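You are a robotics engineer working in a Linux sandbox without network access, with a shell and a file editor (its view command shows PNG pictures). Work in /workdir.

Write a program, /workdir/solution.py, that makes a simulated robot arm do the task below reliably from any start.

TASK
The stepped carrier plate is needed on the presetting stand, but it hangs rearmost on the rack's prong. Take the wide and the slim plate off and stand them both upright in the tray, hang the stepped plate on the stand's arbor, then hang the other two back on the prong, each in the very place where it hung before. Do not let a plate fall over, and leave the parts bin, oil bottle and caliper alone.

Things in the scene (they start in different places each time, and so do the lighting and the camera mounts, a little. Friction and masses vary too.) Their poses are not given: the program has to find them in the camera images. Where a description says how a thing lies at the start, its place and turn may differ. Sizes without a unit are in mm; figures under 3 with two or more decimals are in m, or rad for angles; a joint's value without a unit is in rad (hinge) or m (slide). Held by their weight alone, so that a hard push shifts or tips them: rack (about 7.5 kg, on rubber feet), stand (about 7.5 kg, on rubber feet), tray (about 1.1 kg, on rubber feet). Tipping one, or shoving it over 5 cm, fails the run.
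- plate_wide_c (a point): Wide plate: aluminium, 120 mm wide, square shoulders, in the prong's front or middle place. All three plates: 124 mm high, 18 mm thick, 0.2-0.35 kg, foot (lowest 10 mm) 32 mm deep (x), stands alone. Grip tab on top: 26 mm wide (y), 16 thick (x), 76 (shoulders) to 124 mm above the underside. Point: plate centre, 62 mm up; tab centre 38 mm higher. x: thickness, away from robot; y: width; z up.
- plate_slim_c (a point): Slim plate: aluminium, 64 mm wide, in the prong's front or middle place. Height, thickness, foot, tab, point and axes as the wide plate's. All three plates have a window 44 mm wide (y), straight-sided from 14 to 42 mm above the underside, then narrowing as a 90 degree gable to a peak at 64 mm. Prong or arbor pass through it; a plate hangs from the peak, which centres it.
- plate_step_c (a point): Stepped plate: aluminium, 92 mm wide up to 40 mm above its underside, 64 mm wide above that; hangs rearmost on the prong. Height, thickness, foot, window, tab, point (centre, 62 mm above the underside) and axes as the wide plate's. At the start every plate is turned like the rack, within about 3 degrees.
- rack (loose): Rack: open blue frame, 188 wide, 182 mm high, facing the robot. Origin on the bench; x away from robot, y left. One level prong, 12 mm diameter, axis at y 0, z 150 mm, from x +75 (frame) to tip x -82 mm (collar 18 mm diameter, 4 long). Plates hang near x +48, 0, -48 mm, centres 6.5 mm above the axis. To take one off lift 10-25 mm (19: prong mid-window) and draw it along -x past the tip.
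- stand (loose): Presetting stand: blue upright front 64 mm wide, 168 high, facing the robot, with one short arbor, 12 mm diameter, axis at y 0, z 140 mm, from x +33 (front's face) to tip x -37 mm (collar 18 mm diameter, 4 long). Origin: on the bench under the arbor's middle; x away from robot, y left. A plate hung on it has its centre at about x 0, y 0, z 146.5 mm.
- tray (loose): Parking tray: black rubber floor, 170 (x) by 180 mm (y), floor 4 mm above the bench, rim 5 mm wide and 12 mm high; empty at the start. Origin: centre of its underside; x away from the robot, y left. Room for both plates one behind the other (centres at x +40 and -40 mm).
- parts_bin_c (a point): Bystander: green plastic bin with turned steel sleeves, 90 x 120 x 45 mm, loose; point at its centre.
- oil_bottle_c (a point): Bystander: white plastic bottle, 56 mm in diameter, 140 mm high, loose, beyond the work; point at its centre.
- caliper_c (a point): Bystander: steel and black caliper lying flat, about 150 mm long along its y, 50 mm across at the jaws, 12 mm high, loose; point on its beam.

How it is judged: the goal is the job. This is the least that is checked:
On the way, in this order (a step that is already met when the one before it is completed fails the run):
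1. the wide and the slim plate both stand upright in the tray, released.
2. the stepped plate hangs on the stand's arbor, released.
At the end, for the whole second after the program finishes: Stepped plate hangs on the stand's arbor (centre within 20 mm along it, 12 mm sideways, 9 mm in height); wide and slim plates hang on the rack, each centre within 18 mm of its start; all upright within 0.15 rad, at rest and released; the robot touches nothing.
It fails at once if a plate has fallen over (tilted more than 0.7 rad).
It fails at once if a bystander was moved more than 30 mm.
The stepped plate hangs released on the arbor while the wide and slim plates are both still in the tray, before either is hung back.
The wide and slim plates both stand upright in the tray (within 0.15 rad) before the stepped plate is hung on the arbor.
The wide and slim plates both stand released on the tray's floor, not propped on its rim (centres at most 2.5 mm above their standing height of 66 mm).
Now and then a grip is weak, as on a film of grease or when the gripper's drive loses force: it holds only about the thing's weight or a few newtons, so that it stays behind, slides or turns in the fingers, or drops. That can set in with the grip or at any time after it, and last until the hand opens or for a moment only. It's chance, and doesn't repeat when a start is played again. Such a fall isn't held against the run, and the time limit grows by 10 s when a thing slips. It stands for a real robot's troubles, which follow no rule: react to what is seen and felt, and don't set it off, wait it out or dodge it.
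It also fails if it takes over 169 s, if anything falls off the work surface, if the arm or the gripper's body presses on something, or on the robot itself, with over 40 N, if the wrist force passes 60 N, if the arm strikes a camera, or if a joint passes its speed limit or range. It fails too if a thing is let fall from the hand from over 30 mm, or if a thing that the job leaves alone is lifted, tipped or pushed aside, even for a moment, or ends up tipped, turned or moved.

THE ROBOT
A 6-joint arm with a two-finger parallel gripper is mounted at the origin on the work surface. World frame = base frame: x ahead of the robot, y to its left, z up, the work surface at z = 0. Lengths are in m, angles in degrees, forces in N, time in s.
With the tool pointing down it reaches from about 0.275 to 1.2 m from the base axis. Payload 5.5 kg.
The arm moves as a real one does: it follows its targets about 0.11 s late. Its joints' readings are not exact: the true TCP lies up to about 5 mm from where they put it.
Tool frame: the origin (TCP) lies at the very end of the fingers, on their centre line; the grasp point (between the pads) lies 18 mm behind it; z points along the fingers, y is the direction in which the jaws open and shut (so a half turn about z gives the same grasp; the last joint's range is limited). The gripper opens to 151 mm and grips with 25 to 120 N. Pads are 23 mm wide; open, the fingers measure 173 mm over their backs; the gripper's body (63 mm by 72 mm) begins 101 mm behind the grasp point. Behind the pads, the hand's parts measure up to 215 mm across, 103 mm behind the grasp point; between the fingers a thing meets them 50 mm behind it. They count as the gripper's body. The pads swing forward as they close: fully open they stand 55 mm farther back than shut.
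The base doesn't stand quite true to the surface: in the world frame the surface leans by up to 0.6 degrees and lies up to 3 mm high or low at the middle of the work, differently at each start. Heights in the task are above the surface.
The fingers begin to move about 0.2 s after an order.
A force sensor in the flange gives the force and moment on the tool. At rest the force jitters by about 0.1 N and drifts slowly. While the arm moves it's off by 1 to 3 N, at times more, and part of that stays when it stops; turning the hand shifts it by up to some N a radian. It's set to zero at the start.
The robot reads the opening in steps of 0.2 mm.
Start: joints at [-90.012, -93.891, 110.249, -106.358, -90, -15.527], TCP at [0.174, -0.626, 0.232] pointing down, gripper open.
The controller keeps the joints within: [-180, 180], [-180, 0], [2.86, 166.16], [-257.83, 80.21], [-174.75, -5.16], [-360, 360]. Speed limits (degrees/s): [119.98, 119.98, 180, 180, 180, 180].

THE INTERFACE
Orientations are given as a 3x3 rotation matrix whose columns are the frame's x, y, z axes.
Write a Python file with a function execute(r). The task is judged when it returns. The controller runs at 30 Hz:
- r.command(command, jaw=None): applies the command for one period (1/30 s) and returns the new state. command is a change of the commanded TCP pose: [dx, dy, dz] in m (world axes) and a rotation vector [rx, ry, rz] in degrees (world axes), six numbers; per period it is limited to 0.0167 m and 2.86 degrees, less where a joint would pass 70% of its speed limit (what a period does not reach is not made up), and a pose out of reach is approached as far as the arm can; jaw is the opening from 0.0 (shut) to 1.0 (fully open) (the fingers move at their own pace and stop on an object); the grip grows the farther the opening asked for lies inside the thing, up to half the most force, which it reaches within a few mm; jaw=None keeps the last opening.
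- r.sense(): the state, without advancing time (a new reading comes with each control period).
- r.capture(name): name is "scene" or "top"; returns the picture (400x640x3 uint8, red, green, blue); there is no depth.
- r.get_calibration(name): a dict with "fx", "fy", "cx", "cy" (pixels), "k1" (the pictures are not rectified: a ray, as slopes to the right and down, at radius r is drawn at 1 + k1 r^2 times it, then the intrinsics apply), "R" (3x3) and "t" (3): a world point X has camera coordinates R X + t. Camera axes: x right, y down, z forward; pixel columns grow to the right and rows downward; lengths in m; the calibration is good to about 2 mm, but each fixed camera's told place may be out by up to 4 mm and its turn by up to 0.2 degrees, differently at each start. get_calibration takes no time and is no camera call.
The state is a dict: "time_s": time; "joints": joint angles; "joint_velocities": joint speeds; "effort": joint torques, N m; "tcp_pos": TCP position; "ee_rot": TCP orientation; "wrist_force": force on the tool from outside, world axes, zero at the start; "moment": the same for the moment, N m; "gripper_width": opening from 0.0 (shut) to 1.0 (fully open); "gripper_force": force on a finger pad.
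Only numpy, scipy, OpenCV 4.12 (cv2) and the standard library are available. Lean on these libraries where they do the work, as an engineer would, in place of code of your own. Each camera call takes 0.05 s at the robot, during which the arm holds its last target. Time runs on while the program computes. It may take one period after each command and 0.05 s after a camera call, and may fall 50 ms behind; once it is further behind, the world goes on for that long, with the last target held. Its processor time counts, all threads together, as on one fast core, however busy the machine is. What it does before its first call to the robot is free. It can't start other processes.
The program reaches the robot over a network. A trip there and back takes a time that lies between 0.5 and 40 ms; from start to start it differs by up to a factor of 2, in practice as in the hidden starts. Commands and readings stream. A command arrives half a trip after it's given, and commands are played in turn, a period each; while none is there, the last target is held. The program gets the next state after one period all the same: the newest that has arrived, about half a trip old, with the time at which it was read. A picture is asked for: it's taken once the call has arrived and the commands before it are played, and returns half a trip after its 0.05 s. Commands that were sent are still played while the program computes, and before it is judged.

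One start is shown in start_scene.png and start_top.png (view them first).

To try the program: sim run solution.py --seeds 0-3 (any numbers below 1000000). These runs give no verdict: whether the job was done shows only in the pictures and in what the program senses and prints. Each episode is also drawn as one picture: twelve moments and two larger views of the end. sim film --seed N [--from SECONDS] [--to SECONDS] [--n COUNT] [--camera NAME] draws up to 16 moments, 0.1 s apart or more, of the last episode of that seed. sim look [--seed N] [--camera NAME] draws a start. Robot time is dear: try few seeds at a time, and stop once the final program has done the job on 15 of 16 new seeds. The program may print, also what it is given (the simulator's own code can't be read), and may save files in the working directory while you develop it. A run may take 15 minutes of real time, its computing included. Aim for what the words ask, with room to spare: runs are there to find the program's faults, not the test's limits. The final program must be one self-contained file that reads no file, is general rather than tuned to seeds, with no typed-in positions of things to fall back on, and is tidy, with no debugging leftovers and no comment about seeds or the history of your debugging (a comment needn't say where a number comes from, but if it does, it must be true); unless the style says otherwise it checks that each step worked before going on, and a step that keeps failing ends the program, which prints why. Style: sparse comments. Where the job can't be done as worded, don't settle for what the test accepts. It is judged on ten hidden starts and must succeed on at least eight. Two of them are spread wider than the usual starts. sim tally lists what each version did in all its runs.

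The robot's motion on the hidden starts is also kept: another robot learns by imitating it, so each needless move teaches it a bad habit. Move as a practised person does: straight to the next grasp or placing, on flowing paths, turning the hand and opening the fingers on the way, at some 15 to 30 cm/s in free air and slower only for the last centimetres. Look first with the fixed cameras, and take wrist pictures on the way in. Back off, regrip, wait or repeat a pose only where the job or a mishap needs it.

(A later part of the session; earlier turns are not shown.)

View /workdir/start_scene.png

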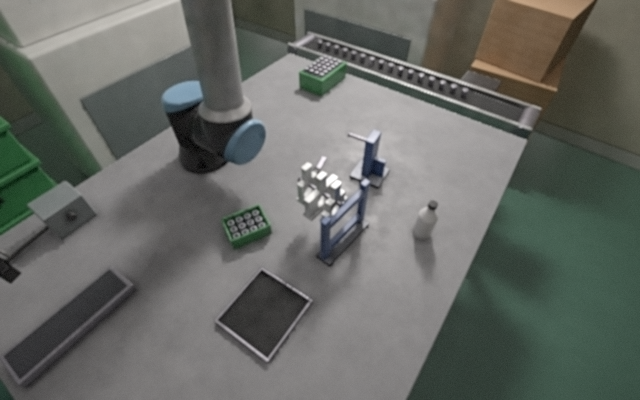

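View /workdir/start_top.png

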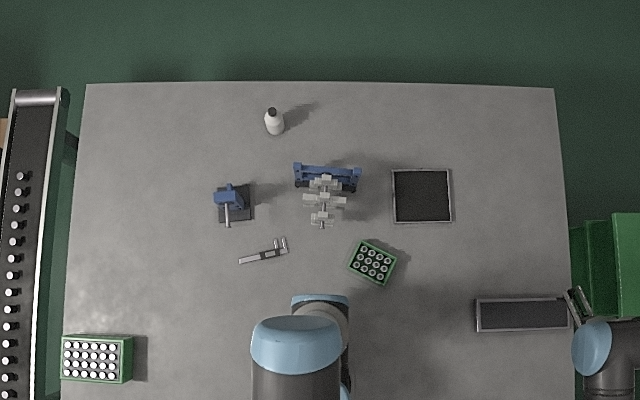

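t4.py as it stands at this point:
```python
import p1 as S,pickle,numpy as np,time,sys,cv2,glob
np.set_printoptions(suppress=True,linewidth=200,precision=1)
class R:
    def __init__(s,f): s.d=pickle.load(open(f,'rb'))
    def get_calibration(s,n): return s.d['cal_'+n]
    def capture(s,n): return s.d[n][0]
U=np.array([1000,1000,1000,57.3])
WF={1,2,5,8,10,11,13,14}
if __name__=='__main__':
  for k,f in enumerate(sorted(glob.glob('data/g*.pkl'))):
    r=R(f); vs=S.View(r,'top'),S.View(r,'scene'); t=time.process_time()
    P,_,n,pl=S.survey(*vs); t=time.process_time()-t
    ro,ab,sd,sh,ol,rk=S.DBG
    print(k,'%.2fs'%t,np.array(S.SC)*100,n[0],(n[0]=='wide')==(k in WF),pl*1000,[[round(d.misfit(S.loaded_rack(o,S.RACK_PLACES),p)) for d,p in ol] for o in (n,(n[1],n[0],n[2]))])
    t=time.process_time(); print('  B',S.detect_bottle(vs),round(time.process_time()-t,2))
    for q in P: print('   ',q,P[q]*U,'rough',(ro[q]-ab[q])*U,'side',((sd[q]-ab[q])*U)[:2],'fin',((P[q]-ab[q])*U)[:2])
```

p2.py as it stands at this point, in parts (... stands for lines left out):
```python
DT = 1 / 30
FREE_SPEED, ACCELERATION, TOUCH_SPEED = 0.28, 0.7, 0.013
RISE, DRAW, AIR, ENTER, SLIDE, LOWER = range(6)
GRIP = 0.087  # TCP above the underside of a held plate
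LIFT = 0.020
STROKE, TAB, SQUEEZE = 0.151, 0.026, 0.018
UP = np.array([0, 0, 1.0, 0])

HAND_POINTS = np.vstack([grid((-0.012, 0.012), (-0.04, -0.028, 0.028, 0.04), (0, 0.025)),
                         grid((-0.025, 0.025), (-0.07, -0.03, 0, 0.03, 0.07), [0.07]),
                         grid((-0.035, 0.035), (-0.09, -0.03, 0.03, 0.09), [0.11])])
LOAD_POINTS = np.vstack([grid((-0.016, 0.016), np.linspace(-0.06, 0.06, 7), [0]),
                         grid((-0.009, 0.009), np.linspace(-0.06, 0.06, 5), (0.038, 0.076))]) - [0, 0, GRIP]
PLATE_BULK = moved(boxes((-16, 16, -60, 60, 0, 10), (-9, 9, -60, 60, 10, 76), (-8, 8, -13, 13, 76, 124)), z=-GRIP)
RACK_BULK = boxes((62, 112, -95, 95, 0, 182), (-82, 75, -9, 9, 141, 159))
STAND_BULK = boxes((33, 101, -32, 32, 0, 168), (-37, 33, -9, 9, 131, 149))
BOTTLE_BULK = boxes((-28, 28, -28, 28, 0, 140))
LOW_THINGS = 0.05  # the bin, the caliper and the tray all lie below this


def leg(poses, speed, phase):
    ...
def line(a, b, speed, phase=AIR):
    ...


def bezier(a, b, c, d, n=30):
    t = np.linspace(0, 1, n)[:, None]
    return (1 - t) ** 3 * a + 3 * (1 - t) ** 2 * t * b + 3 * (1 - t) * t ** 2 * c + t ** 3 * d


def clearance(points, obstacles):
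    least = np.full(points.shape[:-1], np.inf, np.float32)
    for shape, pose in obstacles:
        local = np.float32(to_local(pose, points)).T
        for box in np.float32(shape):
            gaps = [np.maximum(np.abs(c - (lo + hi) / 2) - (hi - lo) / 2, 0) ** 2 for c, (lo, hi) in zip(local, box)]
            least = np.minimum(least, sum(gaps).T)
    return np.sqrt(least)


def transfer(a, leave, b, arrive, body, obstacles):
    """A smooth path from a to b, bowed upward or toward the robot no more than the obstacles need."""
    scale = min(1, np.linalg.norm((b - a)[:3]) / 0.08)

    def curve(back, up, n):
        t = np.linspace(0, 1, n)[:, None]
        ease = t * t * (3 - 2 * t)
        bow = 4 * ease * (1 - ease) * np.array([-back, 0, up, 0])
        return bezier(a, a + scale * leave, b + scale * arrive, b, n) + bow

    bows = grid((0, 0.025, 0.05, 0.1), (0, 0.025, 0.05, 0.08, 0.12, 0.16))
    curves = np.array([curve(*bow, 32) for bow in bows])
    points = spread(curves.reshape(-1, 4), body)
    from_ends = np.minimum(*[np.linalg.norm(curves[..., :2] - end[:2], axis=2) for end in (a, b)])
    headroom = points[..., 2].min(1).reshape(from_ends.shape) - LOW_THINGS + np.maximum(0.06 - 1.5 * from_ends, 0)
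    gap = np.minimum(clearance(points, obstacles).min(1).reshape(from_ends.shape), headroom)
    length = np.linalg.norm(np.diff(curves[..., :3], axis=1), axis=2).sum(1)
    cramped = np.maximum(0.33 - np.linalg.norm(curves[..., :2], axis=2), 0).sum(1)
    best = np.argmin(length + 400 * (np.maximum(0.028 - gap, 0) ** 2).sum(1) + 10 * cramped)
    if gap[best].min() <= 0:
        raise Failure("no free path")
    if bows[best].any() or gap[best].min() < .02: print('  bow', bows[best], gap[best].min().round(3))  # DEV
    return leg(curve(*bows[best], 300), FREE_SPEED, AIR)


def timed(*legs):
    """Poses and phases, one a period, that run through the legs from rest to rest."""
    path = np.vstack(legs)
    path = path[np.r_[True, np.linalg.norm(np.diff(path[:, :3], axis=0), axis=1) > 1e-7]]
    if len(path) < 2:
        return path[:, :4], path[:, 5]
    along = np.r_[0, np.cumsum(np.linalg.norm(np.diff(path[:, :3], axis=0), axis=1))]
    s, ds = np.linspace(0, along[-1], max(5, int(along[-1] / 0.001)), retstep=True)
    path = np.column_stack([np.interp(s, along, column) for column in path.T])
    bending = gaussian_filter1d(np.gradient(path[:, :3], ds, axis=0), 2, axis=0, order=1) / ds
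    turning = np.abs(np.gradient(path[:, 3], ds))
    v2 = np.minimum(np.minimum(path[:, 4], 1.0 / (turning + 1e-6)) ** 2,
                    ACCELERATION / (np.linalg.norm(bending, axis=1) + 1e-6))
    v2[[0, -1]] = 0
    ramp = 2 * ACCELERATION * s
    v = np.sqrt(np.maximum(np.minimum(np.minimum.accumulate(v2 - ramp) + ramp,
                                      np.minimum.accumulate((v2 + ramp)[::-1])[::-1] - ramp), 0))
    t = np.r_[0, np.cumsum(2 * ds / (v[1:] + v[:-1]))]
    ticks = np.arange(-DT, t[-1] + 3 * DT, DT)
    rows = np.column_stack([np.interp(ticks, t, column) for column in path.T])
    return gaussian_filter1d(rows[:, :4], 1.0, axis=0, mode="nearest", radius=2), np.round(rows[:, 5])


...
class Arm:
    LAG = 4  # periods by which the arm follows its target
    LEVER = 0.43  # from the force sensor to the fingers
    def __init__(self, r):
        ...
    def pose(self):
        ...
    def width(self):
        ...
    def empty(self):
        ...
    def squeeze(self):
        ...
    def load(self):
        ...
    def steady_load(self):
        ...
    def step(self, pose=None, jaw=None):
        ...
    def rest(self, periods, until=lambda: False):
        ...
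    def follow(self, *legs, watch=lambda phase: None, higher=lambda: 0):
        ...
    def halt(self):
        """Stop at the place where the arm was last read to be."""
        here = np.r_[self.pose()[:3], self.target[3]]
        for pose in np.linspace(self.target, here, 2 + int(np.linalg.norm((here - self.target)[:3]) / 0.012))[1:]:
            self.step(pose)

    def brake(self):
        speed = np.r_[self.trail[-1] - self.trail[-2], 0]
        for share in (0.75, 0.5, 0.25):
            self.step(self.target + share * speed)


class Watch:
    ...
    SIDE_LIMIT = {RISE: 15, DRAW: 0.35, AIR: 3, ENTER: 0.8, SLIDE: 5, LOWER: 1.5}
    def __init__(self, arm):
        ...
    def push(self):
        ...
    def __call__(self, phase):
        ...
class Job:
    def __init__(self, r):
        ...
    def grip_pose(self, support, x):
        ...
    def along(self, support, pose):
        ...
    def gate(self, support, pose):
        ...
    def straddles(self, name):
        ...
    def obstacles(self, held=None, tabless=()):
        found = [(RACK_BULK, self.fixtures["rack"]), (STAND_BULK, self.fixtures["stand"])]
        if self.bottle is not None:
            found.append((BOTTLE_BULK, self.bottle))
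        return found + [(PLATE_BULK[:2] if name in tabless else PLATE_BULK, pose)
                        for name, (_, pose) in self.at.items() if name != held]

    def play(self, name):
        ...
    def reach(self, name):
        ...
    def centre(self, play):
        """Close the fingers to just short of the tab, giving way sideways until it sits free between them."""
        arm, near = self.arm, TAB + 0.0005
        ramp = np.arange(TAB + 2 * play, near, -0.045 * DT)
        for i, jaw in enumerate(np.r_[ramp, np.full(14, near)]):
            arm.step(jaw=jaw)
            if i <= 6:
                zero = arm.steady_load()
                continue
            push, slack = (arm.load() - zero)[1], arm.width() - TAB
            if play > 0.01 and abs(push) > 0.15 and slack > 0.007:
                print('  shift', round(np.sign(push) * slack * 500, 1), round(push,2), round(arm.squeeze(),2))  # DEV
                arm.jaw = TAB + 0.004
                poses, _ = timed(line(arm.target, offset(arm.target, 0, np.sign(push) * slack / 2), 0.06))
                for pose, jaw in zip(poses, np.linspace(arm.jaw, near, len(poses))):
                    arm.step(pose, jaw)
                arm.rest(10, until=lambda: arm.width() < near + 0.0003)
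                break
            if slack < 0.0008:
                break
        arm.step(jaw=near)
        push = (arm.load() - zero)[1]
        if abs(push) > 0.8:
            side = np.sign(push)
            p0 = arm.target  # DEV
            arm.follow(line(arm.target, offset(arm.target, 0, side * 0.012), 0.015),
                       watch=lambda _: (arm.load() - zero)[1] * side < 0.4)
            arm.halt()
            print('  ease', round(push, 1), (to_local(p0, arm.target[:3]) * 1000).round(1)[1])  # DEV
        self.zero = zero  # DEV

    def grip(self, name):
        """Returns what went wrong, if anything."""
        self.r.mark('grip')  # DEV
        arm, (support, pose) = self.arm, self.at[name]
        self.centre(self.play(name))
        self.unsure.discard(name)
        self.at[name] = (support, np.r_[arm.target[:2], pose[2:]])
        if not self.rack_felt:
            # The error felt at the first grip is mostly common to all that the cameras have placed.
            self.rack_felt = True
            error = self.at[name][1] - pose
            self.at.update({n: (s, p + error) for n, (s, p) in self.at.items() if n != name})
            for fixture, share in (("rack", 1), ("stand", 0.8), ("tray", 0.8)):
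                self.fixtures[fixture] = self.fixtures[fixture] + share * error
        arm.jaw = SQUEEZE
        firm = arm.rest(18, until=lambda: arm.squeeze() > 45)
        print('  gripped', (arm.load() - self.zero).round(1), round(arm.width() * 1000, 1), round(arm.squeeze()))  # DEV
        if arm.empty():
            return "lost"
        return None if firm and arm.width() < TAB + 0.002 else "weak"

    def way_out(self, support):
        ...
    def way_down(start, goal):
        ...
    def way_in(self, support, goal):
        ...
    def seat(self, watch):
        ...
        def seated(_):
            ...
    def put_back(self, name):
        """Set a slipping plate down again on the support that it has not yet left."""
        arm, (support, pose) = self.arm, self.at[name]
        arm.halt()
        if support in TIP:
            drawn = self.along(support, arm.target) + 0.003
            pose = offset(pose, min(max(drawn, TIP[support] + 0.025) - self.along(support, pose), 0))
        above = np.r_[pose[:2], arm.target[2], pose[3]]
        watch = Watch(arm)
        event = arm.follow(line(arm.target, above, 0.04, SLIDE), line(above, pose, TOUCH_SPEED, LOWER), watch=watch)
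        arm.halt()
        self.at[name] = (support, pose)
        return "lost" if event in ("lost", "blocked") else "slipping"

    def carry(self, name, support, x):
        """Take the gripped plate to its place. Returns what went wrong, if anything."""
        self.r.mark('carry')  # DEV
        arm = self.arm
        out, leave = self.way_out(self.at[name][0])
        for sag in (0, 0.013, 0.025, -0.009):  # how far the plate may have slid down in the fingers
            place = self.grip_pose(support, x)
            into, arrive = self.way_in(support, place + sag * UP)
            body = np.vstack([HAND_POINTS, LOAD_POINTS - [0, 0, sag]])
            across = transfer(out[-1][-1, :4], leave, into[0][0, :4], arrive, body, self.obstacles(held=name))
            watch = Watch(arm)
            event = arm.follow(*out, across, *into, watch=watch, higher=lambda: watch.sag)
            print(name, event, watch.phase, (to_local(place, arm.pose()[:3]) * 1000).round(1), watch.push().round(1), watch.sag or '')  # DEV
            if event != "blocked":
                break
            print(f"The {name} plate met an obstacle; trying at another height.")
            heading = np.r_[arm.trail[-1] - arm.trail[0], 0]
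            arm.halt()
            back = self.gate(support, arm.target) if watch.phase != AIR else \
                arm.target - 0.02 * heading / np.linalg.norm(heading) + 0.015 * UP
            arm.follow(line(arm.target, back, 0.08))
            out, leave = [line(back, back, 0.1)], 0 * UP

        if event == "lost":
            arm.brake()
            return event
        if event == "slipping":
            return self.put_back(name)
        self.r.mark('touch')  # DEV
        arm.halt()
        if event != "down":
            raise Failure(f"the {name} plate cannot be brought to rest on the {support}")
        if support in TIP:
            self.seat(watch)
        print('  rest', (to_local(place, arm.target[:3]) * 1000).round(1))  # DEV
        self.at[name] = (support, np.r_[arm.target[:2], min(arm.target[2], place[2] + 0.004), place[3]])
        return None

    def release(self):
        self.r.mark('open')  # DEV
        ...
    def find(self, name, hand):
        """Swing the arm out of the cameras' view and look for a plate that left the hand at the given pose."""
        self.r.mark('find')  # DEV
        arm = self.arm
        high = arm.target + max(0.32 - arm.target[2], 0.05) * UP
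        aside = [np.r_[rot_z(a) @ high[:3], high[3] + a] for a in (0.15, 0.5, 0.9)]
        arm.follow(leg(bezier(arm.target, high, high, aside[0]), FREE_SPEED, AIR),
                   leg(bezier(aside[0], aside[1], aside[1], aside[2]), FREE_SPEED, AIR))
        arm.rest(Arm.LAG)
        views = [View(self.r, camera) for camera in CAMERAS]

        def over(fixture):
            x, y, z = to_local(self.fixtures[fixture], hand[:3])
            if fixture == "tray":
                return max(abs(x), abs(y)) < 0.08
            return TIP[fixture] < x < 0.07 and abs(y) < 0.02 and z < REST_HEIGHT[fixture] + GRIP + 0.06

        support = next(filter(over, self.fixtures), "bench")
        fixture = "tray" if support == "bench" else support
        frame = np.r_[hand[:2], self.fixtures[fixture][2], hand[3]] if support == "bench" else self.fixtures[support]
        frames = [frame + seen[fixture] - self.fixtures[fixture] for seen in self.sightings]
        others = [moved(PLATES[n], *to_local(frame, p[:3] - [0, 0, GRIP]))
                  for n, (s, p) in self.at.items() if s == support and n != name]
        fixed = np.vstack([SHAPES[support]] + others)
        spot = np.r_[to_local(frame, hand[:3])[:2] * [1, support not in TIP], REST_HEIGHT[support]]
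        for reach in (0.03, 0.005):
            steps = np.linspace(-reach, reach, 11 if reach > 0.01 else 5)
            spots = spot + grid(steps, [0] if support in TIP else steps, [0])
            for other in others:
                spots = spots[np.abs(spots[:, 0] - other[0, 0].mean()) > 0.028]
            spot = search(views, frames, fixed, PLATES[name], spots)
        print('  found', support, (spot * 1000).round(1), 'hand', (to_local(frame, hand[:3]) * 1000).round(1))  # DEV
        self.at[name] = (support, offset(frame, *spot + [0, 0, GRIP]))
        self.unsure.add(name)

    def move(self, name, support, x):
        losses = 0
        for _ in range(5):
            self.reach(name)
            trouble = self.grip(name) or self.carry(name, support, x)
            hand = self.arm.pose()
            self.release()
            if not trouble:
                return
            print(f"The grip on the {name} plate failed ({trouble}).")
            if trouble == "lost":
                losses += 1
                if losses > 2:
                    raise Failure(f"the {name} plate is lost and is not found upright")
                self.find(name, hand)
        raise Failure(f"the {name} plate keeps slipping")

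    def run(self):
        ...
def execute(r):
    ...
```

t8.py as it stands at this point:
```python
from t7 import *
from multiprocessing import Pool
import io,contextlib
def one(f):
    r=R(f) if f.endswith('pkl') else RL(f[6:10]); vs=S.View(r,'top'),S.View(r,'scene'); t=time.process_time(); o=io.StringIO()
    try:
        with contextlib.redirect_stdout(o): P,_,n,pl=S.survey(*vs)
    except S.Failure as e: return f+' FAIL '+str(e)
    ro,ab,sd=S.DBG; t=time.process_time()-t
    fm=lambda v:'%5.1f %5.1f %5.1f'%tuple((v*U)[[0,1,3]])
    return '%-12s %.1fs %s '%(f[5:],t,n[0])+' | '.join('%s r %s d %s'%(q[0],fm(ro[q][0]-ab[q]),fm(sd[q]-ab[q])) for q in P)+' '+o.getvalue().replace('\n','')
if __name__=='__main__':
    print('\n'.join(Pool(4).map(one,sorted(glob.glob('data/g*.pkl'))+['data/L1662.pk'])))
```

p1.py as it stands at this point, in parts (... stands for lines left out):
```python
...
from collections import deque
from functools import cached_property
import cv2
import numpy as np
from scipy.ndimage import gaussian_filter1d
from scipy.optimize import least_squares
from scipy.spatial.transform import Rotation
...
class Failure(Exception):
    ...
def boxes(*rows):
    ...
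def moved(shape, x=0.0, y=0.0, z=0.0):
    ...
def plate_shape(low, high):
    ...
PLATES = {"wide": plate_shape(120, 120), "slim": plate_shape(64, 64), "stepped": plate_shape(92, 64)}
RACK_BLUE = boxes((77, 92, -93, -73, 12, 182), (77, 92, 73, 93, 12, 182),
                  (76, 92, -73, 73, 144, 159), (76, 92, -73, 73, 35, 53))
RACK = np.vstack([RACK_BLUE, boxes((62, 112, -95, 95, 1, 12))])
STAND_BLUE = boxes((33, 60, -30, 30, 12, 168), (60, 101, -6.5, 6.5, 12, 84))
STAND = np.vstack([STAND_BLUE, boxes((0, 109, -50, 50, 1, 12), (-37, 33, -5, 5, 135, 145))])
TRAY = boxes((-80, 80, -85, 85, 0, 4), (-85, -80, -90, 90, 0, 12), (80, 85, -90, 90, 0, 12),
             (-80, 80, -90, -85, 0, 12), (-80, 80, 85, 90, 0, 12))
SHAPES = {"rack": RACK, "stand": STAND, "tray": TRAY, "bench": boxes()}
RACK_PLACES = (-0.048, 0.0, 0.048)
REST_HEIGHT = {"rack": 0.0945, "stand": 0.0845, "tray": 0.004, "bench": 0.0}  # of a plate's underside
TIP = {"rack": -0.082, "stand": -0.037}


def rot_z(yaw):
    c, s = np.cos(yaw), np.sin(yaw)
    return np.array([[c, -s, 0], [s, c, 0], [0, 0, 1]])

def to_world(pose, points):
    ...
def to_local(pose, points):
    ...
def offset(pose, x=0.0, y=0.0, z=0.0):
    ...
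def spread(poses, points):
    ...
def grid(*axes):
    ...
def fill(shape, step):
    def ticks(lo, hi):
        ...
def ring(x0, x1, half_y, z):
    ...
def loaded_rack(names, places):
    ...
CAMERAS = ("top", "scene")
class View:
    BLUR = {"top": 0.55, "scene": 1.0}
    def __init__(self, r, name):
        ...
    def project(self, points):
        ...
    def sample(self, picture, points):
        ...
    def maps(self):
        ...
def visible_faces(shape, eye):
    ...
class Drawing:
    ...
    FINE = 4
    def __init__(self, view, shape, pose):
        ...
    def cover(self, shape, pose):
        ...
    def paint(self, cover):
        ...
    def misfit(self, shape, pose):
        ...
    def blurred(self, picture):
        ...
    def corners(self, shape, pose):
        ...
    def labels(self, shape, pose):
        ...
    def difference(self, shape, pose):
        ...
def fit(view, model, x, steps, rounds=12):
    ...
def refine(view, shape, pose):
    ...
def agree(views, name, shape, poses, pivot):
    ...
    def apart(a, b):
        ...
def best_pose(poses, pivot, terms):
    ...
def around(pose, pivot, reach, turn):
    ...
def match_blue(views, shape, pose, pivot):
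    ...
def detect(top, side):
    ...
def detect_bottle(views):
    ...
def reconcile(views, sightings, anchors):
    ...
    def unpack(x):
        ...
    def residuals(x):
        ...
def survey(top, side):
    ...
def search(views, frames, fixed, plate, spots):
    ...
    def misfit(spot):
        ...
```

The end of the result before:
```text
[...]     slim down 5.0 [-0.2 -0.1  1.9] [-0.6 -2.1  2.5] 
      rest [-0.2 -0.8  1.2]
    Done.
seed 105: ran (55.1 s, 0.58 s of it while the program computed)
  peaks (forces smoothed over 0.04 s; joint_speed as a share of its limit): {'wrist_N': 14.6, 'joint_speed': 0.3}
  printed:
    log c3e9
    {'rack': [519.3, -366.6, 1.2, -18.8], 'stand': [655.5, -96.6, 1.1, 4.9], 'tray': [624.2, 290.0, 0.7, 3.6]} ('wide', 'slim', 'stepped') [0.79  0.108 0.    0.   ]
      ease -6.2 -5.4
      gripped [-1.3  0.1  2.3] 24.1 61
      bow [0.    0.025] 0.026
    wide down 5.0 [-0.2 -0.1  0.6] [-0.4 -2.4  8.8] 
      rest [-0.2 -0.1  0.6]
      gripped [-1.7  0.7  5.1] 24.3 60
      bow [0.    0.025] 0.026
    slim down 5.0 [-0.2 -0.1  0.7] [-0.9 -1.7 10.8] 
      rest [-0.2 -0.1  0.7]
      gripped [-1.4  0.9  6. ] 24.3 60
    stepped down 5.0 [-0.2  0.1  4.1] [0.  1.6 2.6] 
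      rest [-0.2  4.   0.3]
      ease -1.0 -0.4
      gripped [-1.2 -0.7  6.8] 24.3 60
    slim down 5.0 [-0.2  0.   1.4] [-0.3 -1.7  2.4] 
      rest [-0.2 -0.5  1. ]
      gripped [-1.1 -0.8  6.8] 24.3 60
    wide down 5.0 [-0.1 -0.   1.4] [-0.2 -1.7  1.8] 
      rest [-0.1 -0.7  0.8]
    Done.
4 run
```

```bash
cd /workdir; python3 - <<'E'
s=open('p2.py').read()
a=s.index("    scale = min(1,"); b=s.index("    curves = np.array(")
s=s[:a]+'''    scale = min(1, np.linalg.norm((b - a)[:3]) / 0.08)

    def curve(back, up, reach, n):
        t = np.linspace(0, 1, n)[:, None]
        ease = t * t * (3 - 2 * t)
        bow = 4 * ease * (1 - ease) * np.array([-back, 0, up, 0])
        return bezier(a, a + scale * reach * leave, b + scale * reach * arrive, b, n) + bow

    def rate(bow):
        poses = curve(*bow, 32)
        points = spread(poses, body)
        from_ends = np.minimum(*[np.linalg.norm(poses[:, :2] - end[:2], axis=1) for end in (a, b)])
        headroom = points[..., 2].min(1) - LOW_THINGS + np.maximum(0.06 - 1.5 * from_ends, 0)
        gap = np.minimum(clearance(points, obstacles).min(1), headroom)
        cramped = np.maximum(0.32 - np.linalg.norm(poses[:, :2], axis=1), 0)
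        return 2e5 * (np.maximum(0.028 - gap, 0) ** 3).sum() + 10 * cramped.sum(), gap.min()

    bows = grid((0, 0.025, 0.05, 0.09, 0.13), (0, 0.025, 0.05, 0.08, 0.11, 0.14, 0.18), (1, 2.5))
    lengths = [np.linalg.norm(np.diff(curve(*bow, 16)[:, :3], axis=0), axis=1).sum() for bow in bows]
    best = (np.inf, 0, 0)
    for i in np.argsort(lengths):
        if lengths[i] > best[0]:
            break
        penalty, gap = rate(bows[i])
        best = min(best, (lengths[i] + penalty, gap, i))
    _, gap, i = best
    if gap <= 0:
        raise Failure("no free path")
    if bows[i][:2].any() or gap < .02: print('  bow', bows[i], gap.round(3))  # DEV
    global LAST; LAST = bows[i], gap, lengths[i]  # DEV
    return leg(curve(*bows[i], 300), FREE_SPEED, AIR)


'''+s[s.index("def timed("):]
a=s.index("def clearance"); b=s.index("def transfer")
s=s[:a]+'''def clearance(points, obstacles):
    squares = []
    for shape, pose in obstacles:
        local = np.float32(to_local(pose, points.reshape(-1, 3)).T)
        middle, half = np.float32(shape.mean(2)[..., None]), np.float32(np.diff(shape) / 2)
        squares.append((np.maximum(np.abs(local - middle) - half, 0) ** 2).sum(1).min(0))
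    return np.sqrt(np.min(squares, 0)).reshape(points.shape[:-1])


'''+s[b:]
s=s.replace('''        if abs(push) > 0.8:
''','''        if abs(push) > (0.8 if play > 0.01 else 1.5):
''').replace('''side < 0.4)
            arm.halt()
''','''side < 0.4)
            arm.step(offset(np.r_[arm.pose()[:2], arm.target[2:]], 0, side * 0.0007))
''')
a=s.index("        self.unsure.discard(name)"); b=s.index("        arm.jaw = SQUEEZE")
s=s[:a]+'''        self.unsure.discard(name)
        error = np.r_[(arm.target - pose)[:2], 0, 0]
        shares = {"rack": 1} if support == "rack" else {}
        if not self.rack_felt:
            # The error felt at the first grip is mostly common to all that the cameras have placed.
            shares.update(stand=0.8, tray=0.8)
            self.rack_felt = True
        for fixture, share in shares.items():
            self.fixtures[fixture] = self.fixtures[fixture] + share * error
        self.at = {n: (s, p + error * (n == name or s == support == "rack")) for n, (s, p) in self.at.items()}
        arm.step(arm.target + 0.0006 * UP, jaw=SQUEEZE)  # the pads swing down a little as they squeeze
'''+s[b+len("        arm.jaw = SQUEEZE\n"):]
open('p2.py','w').write(s)
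E
cat p1.py p2.py > full.py; cat > t9.py <<'E'
import full as S, numpy as np, glob, time, io, contextlib
from t4 import R
from multiprocessing import Pool
class RR(R):
    def sense(s): return dict(ee_rot=np.array([[.2675,-.96356,0],[-.96356,-.2675,0],[0,0,-1]]),tcp_pos=np.array([.174,-.626,.232]),gripper_width=1)
    def mark(s,m): pass
def one(f):
  with contextlib.redirect_stdout(io.StringIO()):
    j=S.Job(RR(f)); out=[]; tm=0; zmax=0; rmin=1; T=0
    fr,mi,re=j.names
    def rec(legs,t):
        nonlocal tm,zmax,rmin,T
        p,_=S.timed(*legs); tm=max(tm,time.process_time()-t); zmax=max(zmax,p[:,2].max()); rmin=min(rmin,np.linalg.norm(p[:,:2],axis=1).min()); T+=len(p)/30
        b,g,l=S.LAST; out.append('%2.0f%s'%(g*1000,'*' if b[2]>1 else ' '))
    for n,s,x in ((fr,'tray',.04),(mi,'tray',-.04),(re,'stand',0),(mi,'rack',j.home[mi]),(fr,'rack',j.home[fr])):
        t=time.process_time(); j.arm.load=lambda:np.zeros(3); j.arm.follow=lambda *l,**k:rec(l,t); j.reach(n); j.arm.target=j.at[n][1]
        t=time.process_time()
        o,lv=j.way_out(j.at[n][0]); g=j.grip_pose(s,x); i,ar=j.way_in(s,g)
        rec(o+[S.transfer(o[-1][-1,:4],lv,i[0][0,:4],ar,np.vstack([S.HAND_POINTS,S.LOAD_POINTS]),j.obstacles(held=n))]+i,t)
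        j.at[n]=(s,g); j.arm.target=g
  return '%-11s'%f[5:]+' '.join(out)+' t%.3f z%.2f r%.2f T%.0f'%(tm,zmax,rmin,T)
if __name__=='__main__': print('\n'.join(Pool(4).map(one,sorted(glob.glob('data/g*.pkl')))))
E
OMP_NUM_THREADS=1 python3 t9.py
```

```text
g00.pkl    31  25  27  26  35  26  35  26  36  25  t0.019 z0.26 r0.35 T52
g01.pkl    33  26  33  26  34  26  35  26  36  26  t0.011 z0.27 r0.43 T45
g02.pkl    32  26  34  26  35  26  32  26  36  26  t0.010 z0.26 r0.39 T42
g03.pkl    32  24  30  26  35  26  35  26  36  24  t0.010 z0.26 r0.39 T43
g04.pkl    32  26  28  26  34  26  35  26  27  26  t0.019 z0.26 r0.39 T45
g05.pkl    31  26  33  26  35  26  35  26  36  26  t0.010 z0.26 r0.37 T50
g06.pkl    33  26  32  26  35  26  35  26  34  26  t0.004 z0.26 r0.36 T49
g07.pkl    34  26  32  26  35  26  35  26  36  26  t0.012 z0.28 r0.44 T43
g08.pkl    34  26  31  26  35  26  35  26  36  26  t0.012 z0.26 r0.42 T43
g09.pkl    30  26  35  26  35  26  35  26  36  26  t0.008 z0.26 r0.37 T45
g10.pkl    32  26  32  26  35  26  35  26  36  26  t0.008 z0.26 r0.38 T45
g11.pkl    34  26  32  26  35  25  35  26  36  26  t0.022 z0.26 r0.37 T44
g12.pkl    32  25  31  26  35  26  35  26  36  25  t0.009 z0.26 r0.40 T47
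g13.pkl    31  26  29  26  35  26  35  26  36  26  t0.014 z0.26 r0.35 T47
g14.pkl    34  26  28  23  35  26  35  23  36  26  t0.015 z0.26 r0.37 T47
g15.pkl    31  26  34  26  35  26  35  26  36  26  t0.006 z0.26 r0.39 T45
gx0b24.pkl 32  25  29  26  35  26  35  26  36  25  t0.010 z0.26 r0.41 T46
gx0d17.pkl 32  25  32  26  35  26  35  26  36  26  t0.006 z0.26 r0.37 T47
gx12c8.pkl 32  26  36  26  35  26  35  26  36  26  t0.007 z0.26 r0.38 T53
gx1d72.pkl 32  26  33  26  35  26  35  26  35  26  t0.007 z0.26 r0.41 T52
gx1f2c.pkl 31  26  33  26  35  26  35  26  36  26  t0.006 z0.26 r0.41 T46
gx2568.pkl 32  26  28  26  35  26  34  26  36  26  t0.008 z0.26 r0.44 T46
gx2700.pkl 28  26  26  24  35  26  35  24  36  26  t0.019 z0.26 r0.42 T54
gx290f.pkl 33  26  33  26  35  26  35  26  36  26  t0.005 z0.26 r0.50 T49
gx2ae1.pkl 32  26  33  26  35  25  35  26  36  26  t0.006 z0.26 r0.36 T48
gx2f0e.pkl 33  26  33  26  35  26  35  26  36  26  t0.006 z0.26 r0.45 T43
gx3640.pkl 30  25  32  26  35  26  35  26  36  25  t0.010 z0.26 r0.38 T48
gx3d87.pkl 33  24  33  26  35  26  35  26  36  24  t0.008 z0.26 r0.50 T44
gx4715.pkl 31  26  33  26  35  26  35  26  36  26  t0.007 z0.26 r0.43 T52
gx4b03.pkl 31  26  33  26  35  26  34  26  36  26  t0.006 z0.26 r0.35 T47
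gx571a.pkl 32  26  27  26  35  26  35  26  36  26  t0.017 z0.26 r0.38 T48
gx63cd.pkl 30  26  26  26  35  26  35  26  36  26  t0.015 z0.26 r0.37 T47
gx8458.pkl 32  26  34  26  34  26  35  26  36  26  t0.005 z0.26 r0.46 T43
gx99b6.pkl 34  26  31  26  35  26  35  26  36  26  t0.006 z0.26 r0.46 T47
gx9c69.pkl 34  25  28  26  35  26  35  26  36  25  t0.017 z0.26 r0.43 T49
gx9d1f.pkl 32  26  33  26  35  26  35  26  29  26  t0.008 z0.26 r0.32 T51
gx9d95.pkl 32  26  31  26  35  26  35  26  36  26  t0.008 z0.26 r0.43 T47
gxbb89.pkl 32  26  32  26  35  26  35  26  36  26  t0.008 z0.26 r0.36 T45
gxbb8d.pkl 32  26  32  26  35  26  35  26  36  26  t0.005 z0.26 r0.47 T46
gxc025.pkl 31  26  33  26  35  26  35  26  36  26  t0.006 z0.26 r0.33 T53
gxc3e9.pkl 32  26  32  26  35  26  35  26  36  26  t0.007 z0.26 r0.46 T52
gxc930.pkl 34  26  31  24  35  26  35   7* 36   8* t0.074 z0.26 r0.34 T47
gxd1f6.pkl 33  26  32  26  35  25  35  26  36  26  t0.016 z0.28 r0.43 T42
gxdb4b.pkl 32  24  30  26  35  26  35  26  36  24  t0.009 z0.26 r0.40 T49
gxdfd4.pkl 33  26  31  24  35  26  35  24  36  26  t0.014 z0.26 r0.40 T45
gxe003.pkl 31  26* 30  24  29  26  35  25* 36  26* t0.091 z0.37 r0.37 T51
gxe1dc.pkl 32  26* 32  25* 34  26  35  26* 27  26  t0.073 z0.41 r0.33 T53
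gxe1f7.pkl 33  26  34  26  35  26  35  26  36  26  t0.006 z0.26 r0.32 T44
gxea4c.pkl 32  26* 26  26  29  26  35  26  36  26* t0.070 z0.34 r0.35 T48
gxeffb.pkl 32  26  31  26  35  26  35  26  27  26  t0.012 z0.26 r0.36 T55
gxf3d6.pkl 33  26  33  26  35  26  35  26  36  26  t0.009 z0.26 r0.35 T46
gxf4eb.pkl 32  26  31  26  35  26  35  26  36  26  t0.007 z0.26 r0.42 T47
gxfa1d.pkl 31  26  28  26  35  26  35  26  36  26  t0.044 z0.30 r0.35 T50
gxfa4c.pkl 32  26  33  26  35  26  35  26  36  26  t0.006 z0.26 r0.35 T49
gxfc4f.pkl 32  26  30  26  35  26  35  26  36  26  t0.009 z0.26 r0.46 T42
gxfdfb.pkl 32  26  31  25  35  26  35  25  36  26  t0.023 z0.26 r0.38 T47
```

```bash
cd /workdir; python3 - <<'E'
from t9 import *
import cv2,pickle
j=S.Job(RR('data/gxc930.pkl'))
cv2.imwrite('pics/z.png',np.hstack([cv2.resize(pickle.load(open('data/gx%s.pkl'%t,'rb'))['top'][0][80:320,130:510,::-1],None,fx=2,fy=2) for t in ('c930','e1dc')]))
E
```

View /workdir/pics/z.png

```text
{'rack': [579.6, 192.8, 1.2, 2.2], 'stand': [476.9, 59.7, 0.9, 7.5], 'tray': [550.6, -185.3, 0.5, 8.0]} ('wide', 'slim', 'stepped') [0.8 0.1 0.  0. ]
```

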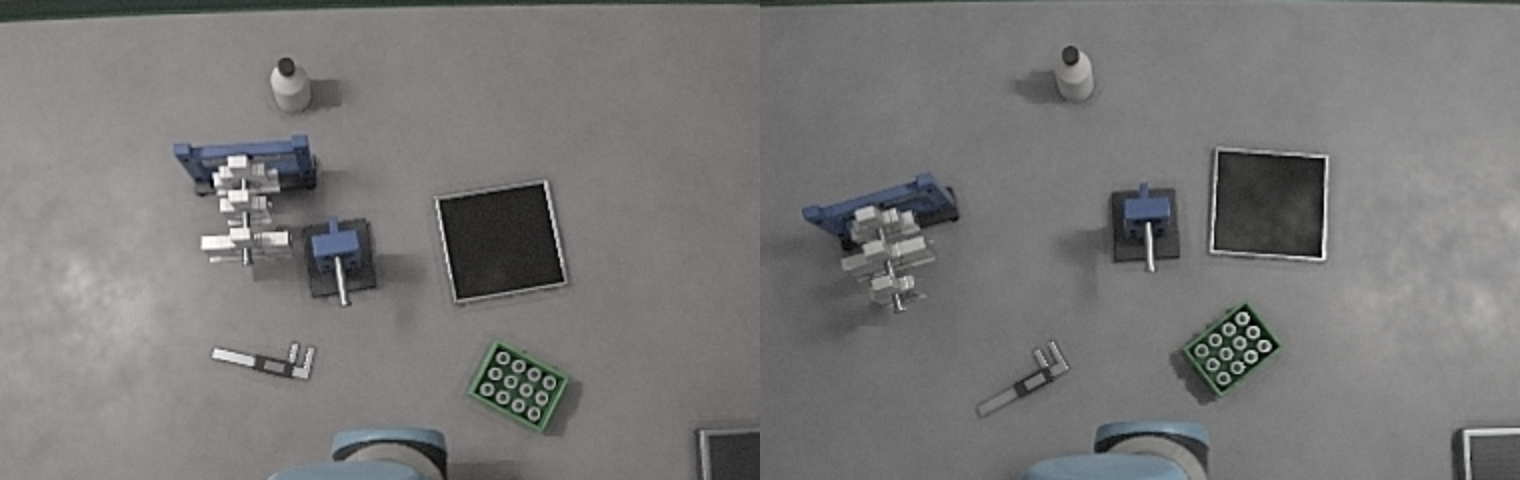

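```bash
cd /workdir; python3 - <<'E'
s=open('p2.py').read()
a=s.index("LOAD_POINTS = "); b=s.index("RACK_BULK =")
s=s[:a]+'''PLATE_BULK = {name: moved(boxes((-16, 16, -y, y, 0, 10), (-9, 9, -y, y, 10, 76), (-8, 8, -13, 13, 76, 124)), z=-GRIP)
              for name, y in (("wide", 60), ("slim", 60), ("stepped", 46))}
'''+s[b:]
s=s.replace('''def clearance(''','''def loaded_hand(name, sag):
    """Points on the hand and on the plate in it."""
    sides = [grid(x, np.linspace(*y, 7), np.linspace(*z, n)) for (x, y, z), n in zip(PLATE_BULK[name], (1, 3))]
    return np.vstack([HAND_POINTS, np.vstack(sides) - [0, 0, sag]])


def clearance(''')
s=s.replace("PLATE_BULK[:2] if name in tabless else PLATE_BULK, pose","PLATE_BULK[name][:2 if name in tabless else 3], pose")
s=s.replace('''            body = np.vstack([HAND_POINTS, LOAD_POINTS - [0, 0, sag]])
            across = transfer(out[-1][-1, :4], leave, into[0][0, :4], arrive, body, self.obstacles(held=name))
''','''            across = transfer(out[-1][-1, :4], leave, into[0][0, :4], arrive,
                              loaded_hand(name, sag), self.obstacles(held=name))
''')
s=s.replace("return TIP[fixture] < x < 0.07","return TIP[fixture] - 0.02 < x < 0.07")
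a=s.index("        spot = np.r_[to_local(frame, hand"); b=s.index("        print('  found'")
s=s[:a]+'''        if support in TIP:
            spots = grid(np.arange(TIP[support] + 0.013, ROOT[support] - 0.015, 0.003), [0], [REST_HEIGHT[support]])
        else:
            steps = np.linspace(-0.03, 0.03, 13)
            spots = grid(steps, steps, [REST_HEIGHT[support]]) + to_local(frame, hand[:3]) * [1, 1, 0]
        for other in others:
            spots = spots[np.abs(spots[:, 0] - other[0, 0].mean()) > 0.03]
        spot = search(views, frames, fixed, PLATES[name], spots)
'''+s[b:]
s=s.replace('''        if event == "lost":
            arm.brake()
            return event
        if event == "slipping":''','''        if event == "lost":
            return event
        if event == "slipping":''')
s=s.replace('''            hand = self.arm.pose()
            self.release()''','''            hand = self.arm.pose()
            if trouble == "lost":
                self.arm.brake()
            self.release()''')
s=s.replace("        arm.halt()\n        self.at[name] = (support, pose)","        arm.halt()\n        self.at[name] = (support, pose)")
s=s.replace('''        for pose in np.linspace(self.target, here, 2 + int(np.linalg.norm((here - self.target)[:3]) / 0.012))[1:]:
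            self.step(pose)
''','''        for pose in np.linspace(self.target, here, 2 + int(np.linalg.norm((here - self.target)[:3]) / 0.012))[1:]:
            self.step(pose)
''')
s=s.replace('''        speed = np.r_[self.trail[-1] - self.trail[-2], 0]
''','''        speed = np.r_[np.median(np.diff(self.trail, axis=0)[-3:], axis=0), 0]
''')
open('p2.py','w').write(s)
s=open('p1.py').read()
s=s.replace('TIP = {"rack": -0.082, "stand": -0.037}','TIP, ROOT = {"rack": -0.082, "stand": -0.037}, {"rack": 0.075, "stand": 0.033}')
open('p1.py','w').write(s)
E
sed -i 's/np.vstack(\[S.HAND_POINTS,S.LOAD_POINTS\])/S.loaded_hand(n,0)/' t9.py
(cat p1.py p2.py; sed "s/^FAULTS={}/FAULTS={'0055':[(0,0,22),(3,70,2)],'f126':[(0,40,2),(3,0,22)],'3ad4':[(2,22,10),(4,50,2)]}/" wrap.py) > dev.py; sim run dev.py --seeds 1,3,8
```

```text
seed 1: ran (49.43 s, 0.92 s of it while the program computed)
  peaks (forces smoothed over 0.04 s; joint_speed as a share of its limit): {'wrist_N': 17.26, 'joint_speed': 0.32}
  printed:
    log 0055
      retry stand 1.4
    {'rack': [556.7, -214.3, -2.1, -2.9], 'stand': [650.3, 307.8, -1.9, -0.9], 'tray': [499.8, 96.7, -1.8, 0.5]} ('wide', 'slim', 'stepped') None
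      shift -6.9 -0.16 0.0
      gripped [ 0.3 -0.7 -0.3] 24.1 60
    wide slipping 1.0 [ -36.8 -309.8  109.5] [0.1 0.3 2.4] 
    The grip on the wide plate failed (slipping).
      gripped [-1.7  0.2  3.9] 24.6 45
    wide down 5.0 [-0.2  0.   1. ] [-0.2 -1.9  6.6] 
      rest [-0.2  0.   1. ]
      gripped [-0.3 -1.2 -0.4] 24.1 61
    slim down 5.0 [-0.2 -0.   1.5] [-1.1 -1.  11.5] 
      rest [-0.2 -0.   1.5]
      gripped [-0.1 -1.6 -0.9] 24.1 61
      bow [0.   0.08 1.  ] 0.026
    stepped down 5.0 [-0.2 -0.1 13.2] [-0.6 -0.9  6.1] 0.009
      rest [-0.2 -0.1 13.2]
      gripped [-0.6 -3.7  9.2] 24.8 46
    slim down 5.0 [-0.1 -0.   2. ] [-0.3 -1.8  2.7] 
      rest [ 0.1 -0.4  1.3]
      gripped [-1.9 -0.1 13.7] 24.8 45
    wide down 5.0 [-0.1 -0.   2.6] [-0.2 -1.5  2.5] 
      rest [-0.1 -0.8  1.8]
    Done.
    !! grip force varies 24.4 60.0 65.7
seed 3: ran (65.65 s, 2.68 s of it while the program computed)
  peaks (forces smoothed over 0.04 s; joint_speed as a share of its limit): {'wrist_N': 36.78, 'joint_speed': 0.36}
  printed:
    log f126
    {'rack': [518.1, -282.9, 0.1, -16.5], 'stand': [530.7, 276.0, -1.2, -5.1], 'tray': [602.1, -61.3, -0.3, 0.7]} ('slim', 'wide', 'stepped') [0.766 0.108 0.    0.   ]
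      shift -3.9 -0.85 0.4
      gripped [-1.2  0.7  3.6] 23.9 61
      bow [0.05 0.   1.  ] 0.024
    slim down 5.0 [ 0.   0.1 12.5] [-3.   3.9 23.4] 
      rest [ 0.   0.1 12.5]
      gripped [-1.1  0.6  3.5] 23.9 60
      bow [0.025 0.    1.   ] 0.026
    wide down 5.0 [-0.2  0.1  3.1] [-0.2  0.8  4.2] 
      rest [-0.2  0.1  3.1]
      gripped [-1.4  0.7  4.5] 24.1 60
    stepped down 5.0 [-0.2  0.1  6.7] [-0.4  2.8  3.3] 
      rest [-0.1  3.6  3.4]
      gripped [-2.   2.4  6.1] 23.9 60
      bow [0.025 0.    1.   ] 0.026
    wide lost 2.0 [-63.2 176.3  -3.9] [ 0.  -0.4  2.2] 
    The grip on the wide plate failed (lost).
      found bench [25. 15.  0.] hand [  0.    0.  178.1]
      gripped [-0.  -0.   0.1] 17.9 0
    The grip on the wide plate failed (lost).
      found tray [-39.3  -0.8   4. ] hand [-69.3 -20.8  87.6]
      ease 4.0 2.2
      gripped [-0.6  0.2  1.2] 24.1 60
      bow [0.025 0.    1.   ] 0.026
    wide down 5.0 [-0.1  0.1 -1.3] [-1.7  1.8  7.4] 
      rest [-0.1  0.1 -1.3]
      gripped [-1.5  2.   4.2] 23.9 60
      bow [0.05 0.   1.  ] 0.024
    slim down 5.0 [-0.1 -0.1  1.4] [-0.4 -2.2  3.5] 
      rest [-0.1 -0.1  1.4]
    Done.
    !! grip force varies 4.9 60.0 63.4
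seed 8: ran (54.45 s, 0.74 s of it while the program computed)
  peaks (forces smoothed over 0.04 s; joint_speed as a share of its limit): {'wrist_N': 19.71, 'joint_speed': 0.34}
  printed:
    log 3ad4
    {'rack': [554.3, -33.5, -1.1, -2.6], 'stand': [553.2, 292.3, -3.2, -1.8], 'tray': [529.3, -254.1, 0.4, -4.4]} ('wide', 'slim', 'stepped') [0.748 0.114 0.    0.   ]
      ease -1.5 -1.5
      gripped [-1.7  0.2  5.2] 24.6 45
      bow [0.05 0.   1.  ] 0.026
    wide down 5.0 [-0.1  0.1  0.4] [ 0.2  2.9 10.5] 
      rest [-0.1  0.1  0.4]
      gripped [-1.9  0.1  6.4] 24.6 45
    slim down 5.0 [-0.2  0.2  0.5] [ 0.3  1.7 10.2] 
      rest [-0.2  0.2  0.5]
      gripped [-1.9  0.7  8.1] 24.6 45
    stepped slipping 1.0 [   5.8 -325.8   32.7] [ 0.2 -0.8  3.7] 
    The grip on the stepped plate failed (lost).
      found rack [ 3.   0.  94.5] hand [-5.900e+00 -1.000e-01  2.026e+02]
      gripped [-2.2  0.5  6.8] 24.6 45
    stepped down 5.0 [-0.3 -0.   4.6] [-0.3  1.6  2.2] 
      rest [-0.3  1.6  3. ]
      gripped [-1.2  3.1 14.4] 24.8 45
    slim down 5.0 [-0.3  0.1 11.3] [-0.3 -2.   2.4] 
      rest [ 0.1 -0.3 10.1]
      gripped [-1.4  5.  14. ] 24.8 45
      bow [0.05 0.   1.  ] 0.026
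    wide down 5.0 [-0.1 -0.   2. ] [-1.1 -0.7  5. ] 
      rest [-0.1 -0.   2. ]
    Done.
    !! grip force varies 20.7 60.0 60.7
    !! grip force varies 40.7 60.0 61.4
seed 1 drawn, picture: /workdir/pics/film_79_1.png
seed 3 drawn, picture: /workdir/pics/film_79_3.png
seed 8 drawn, picture: /workdir/pics/film_79_8.png
3 run
```

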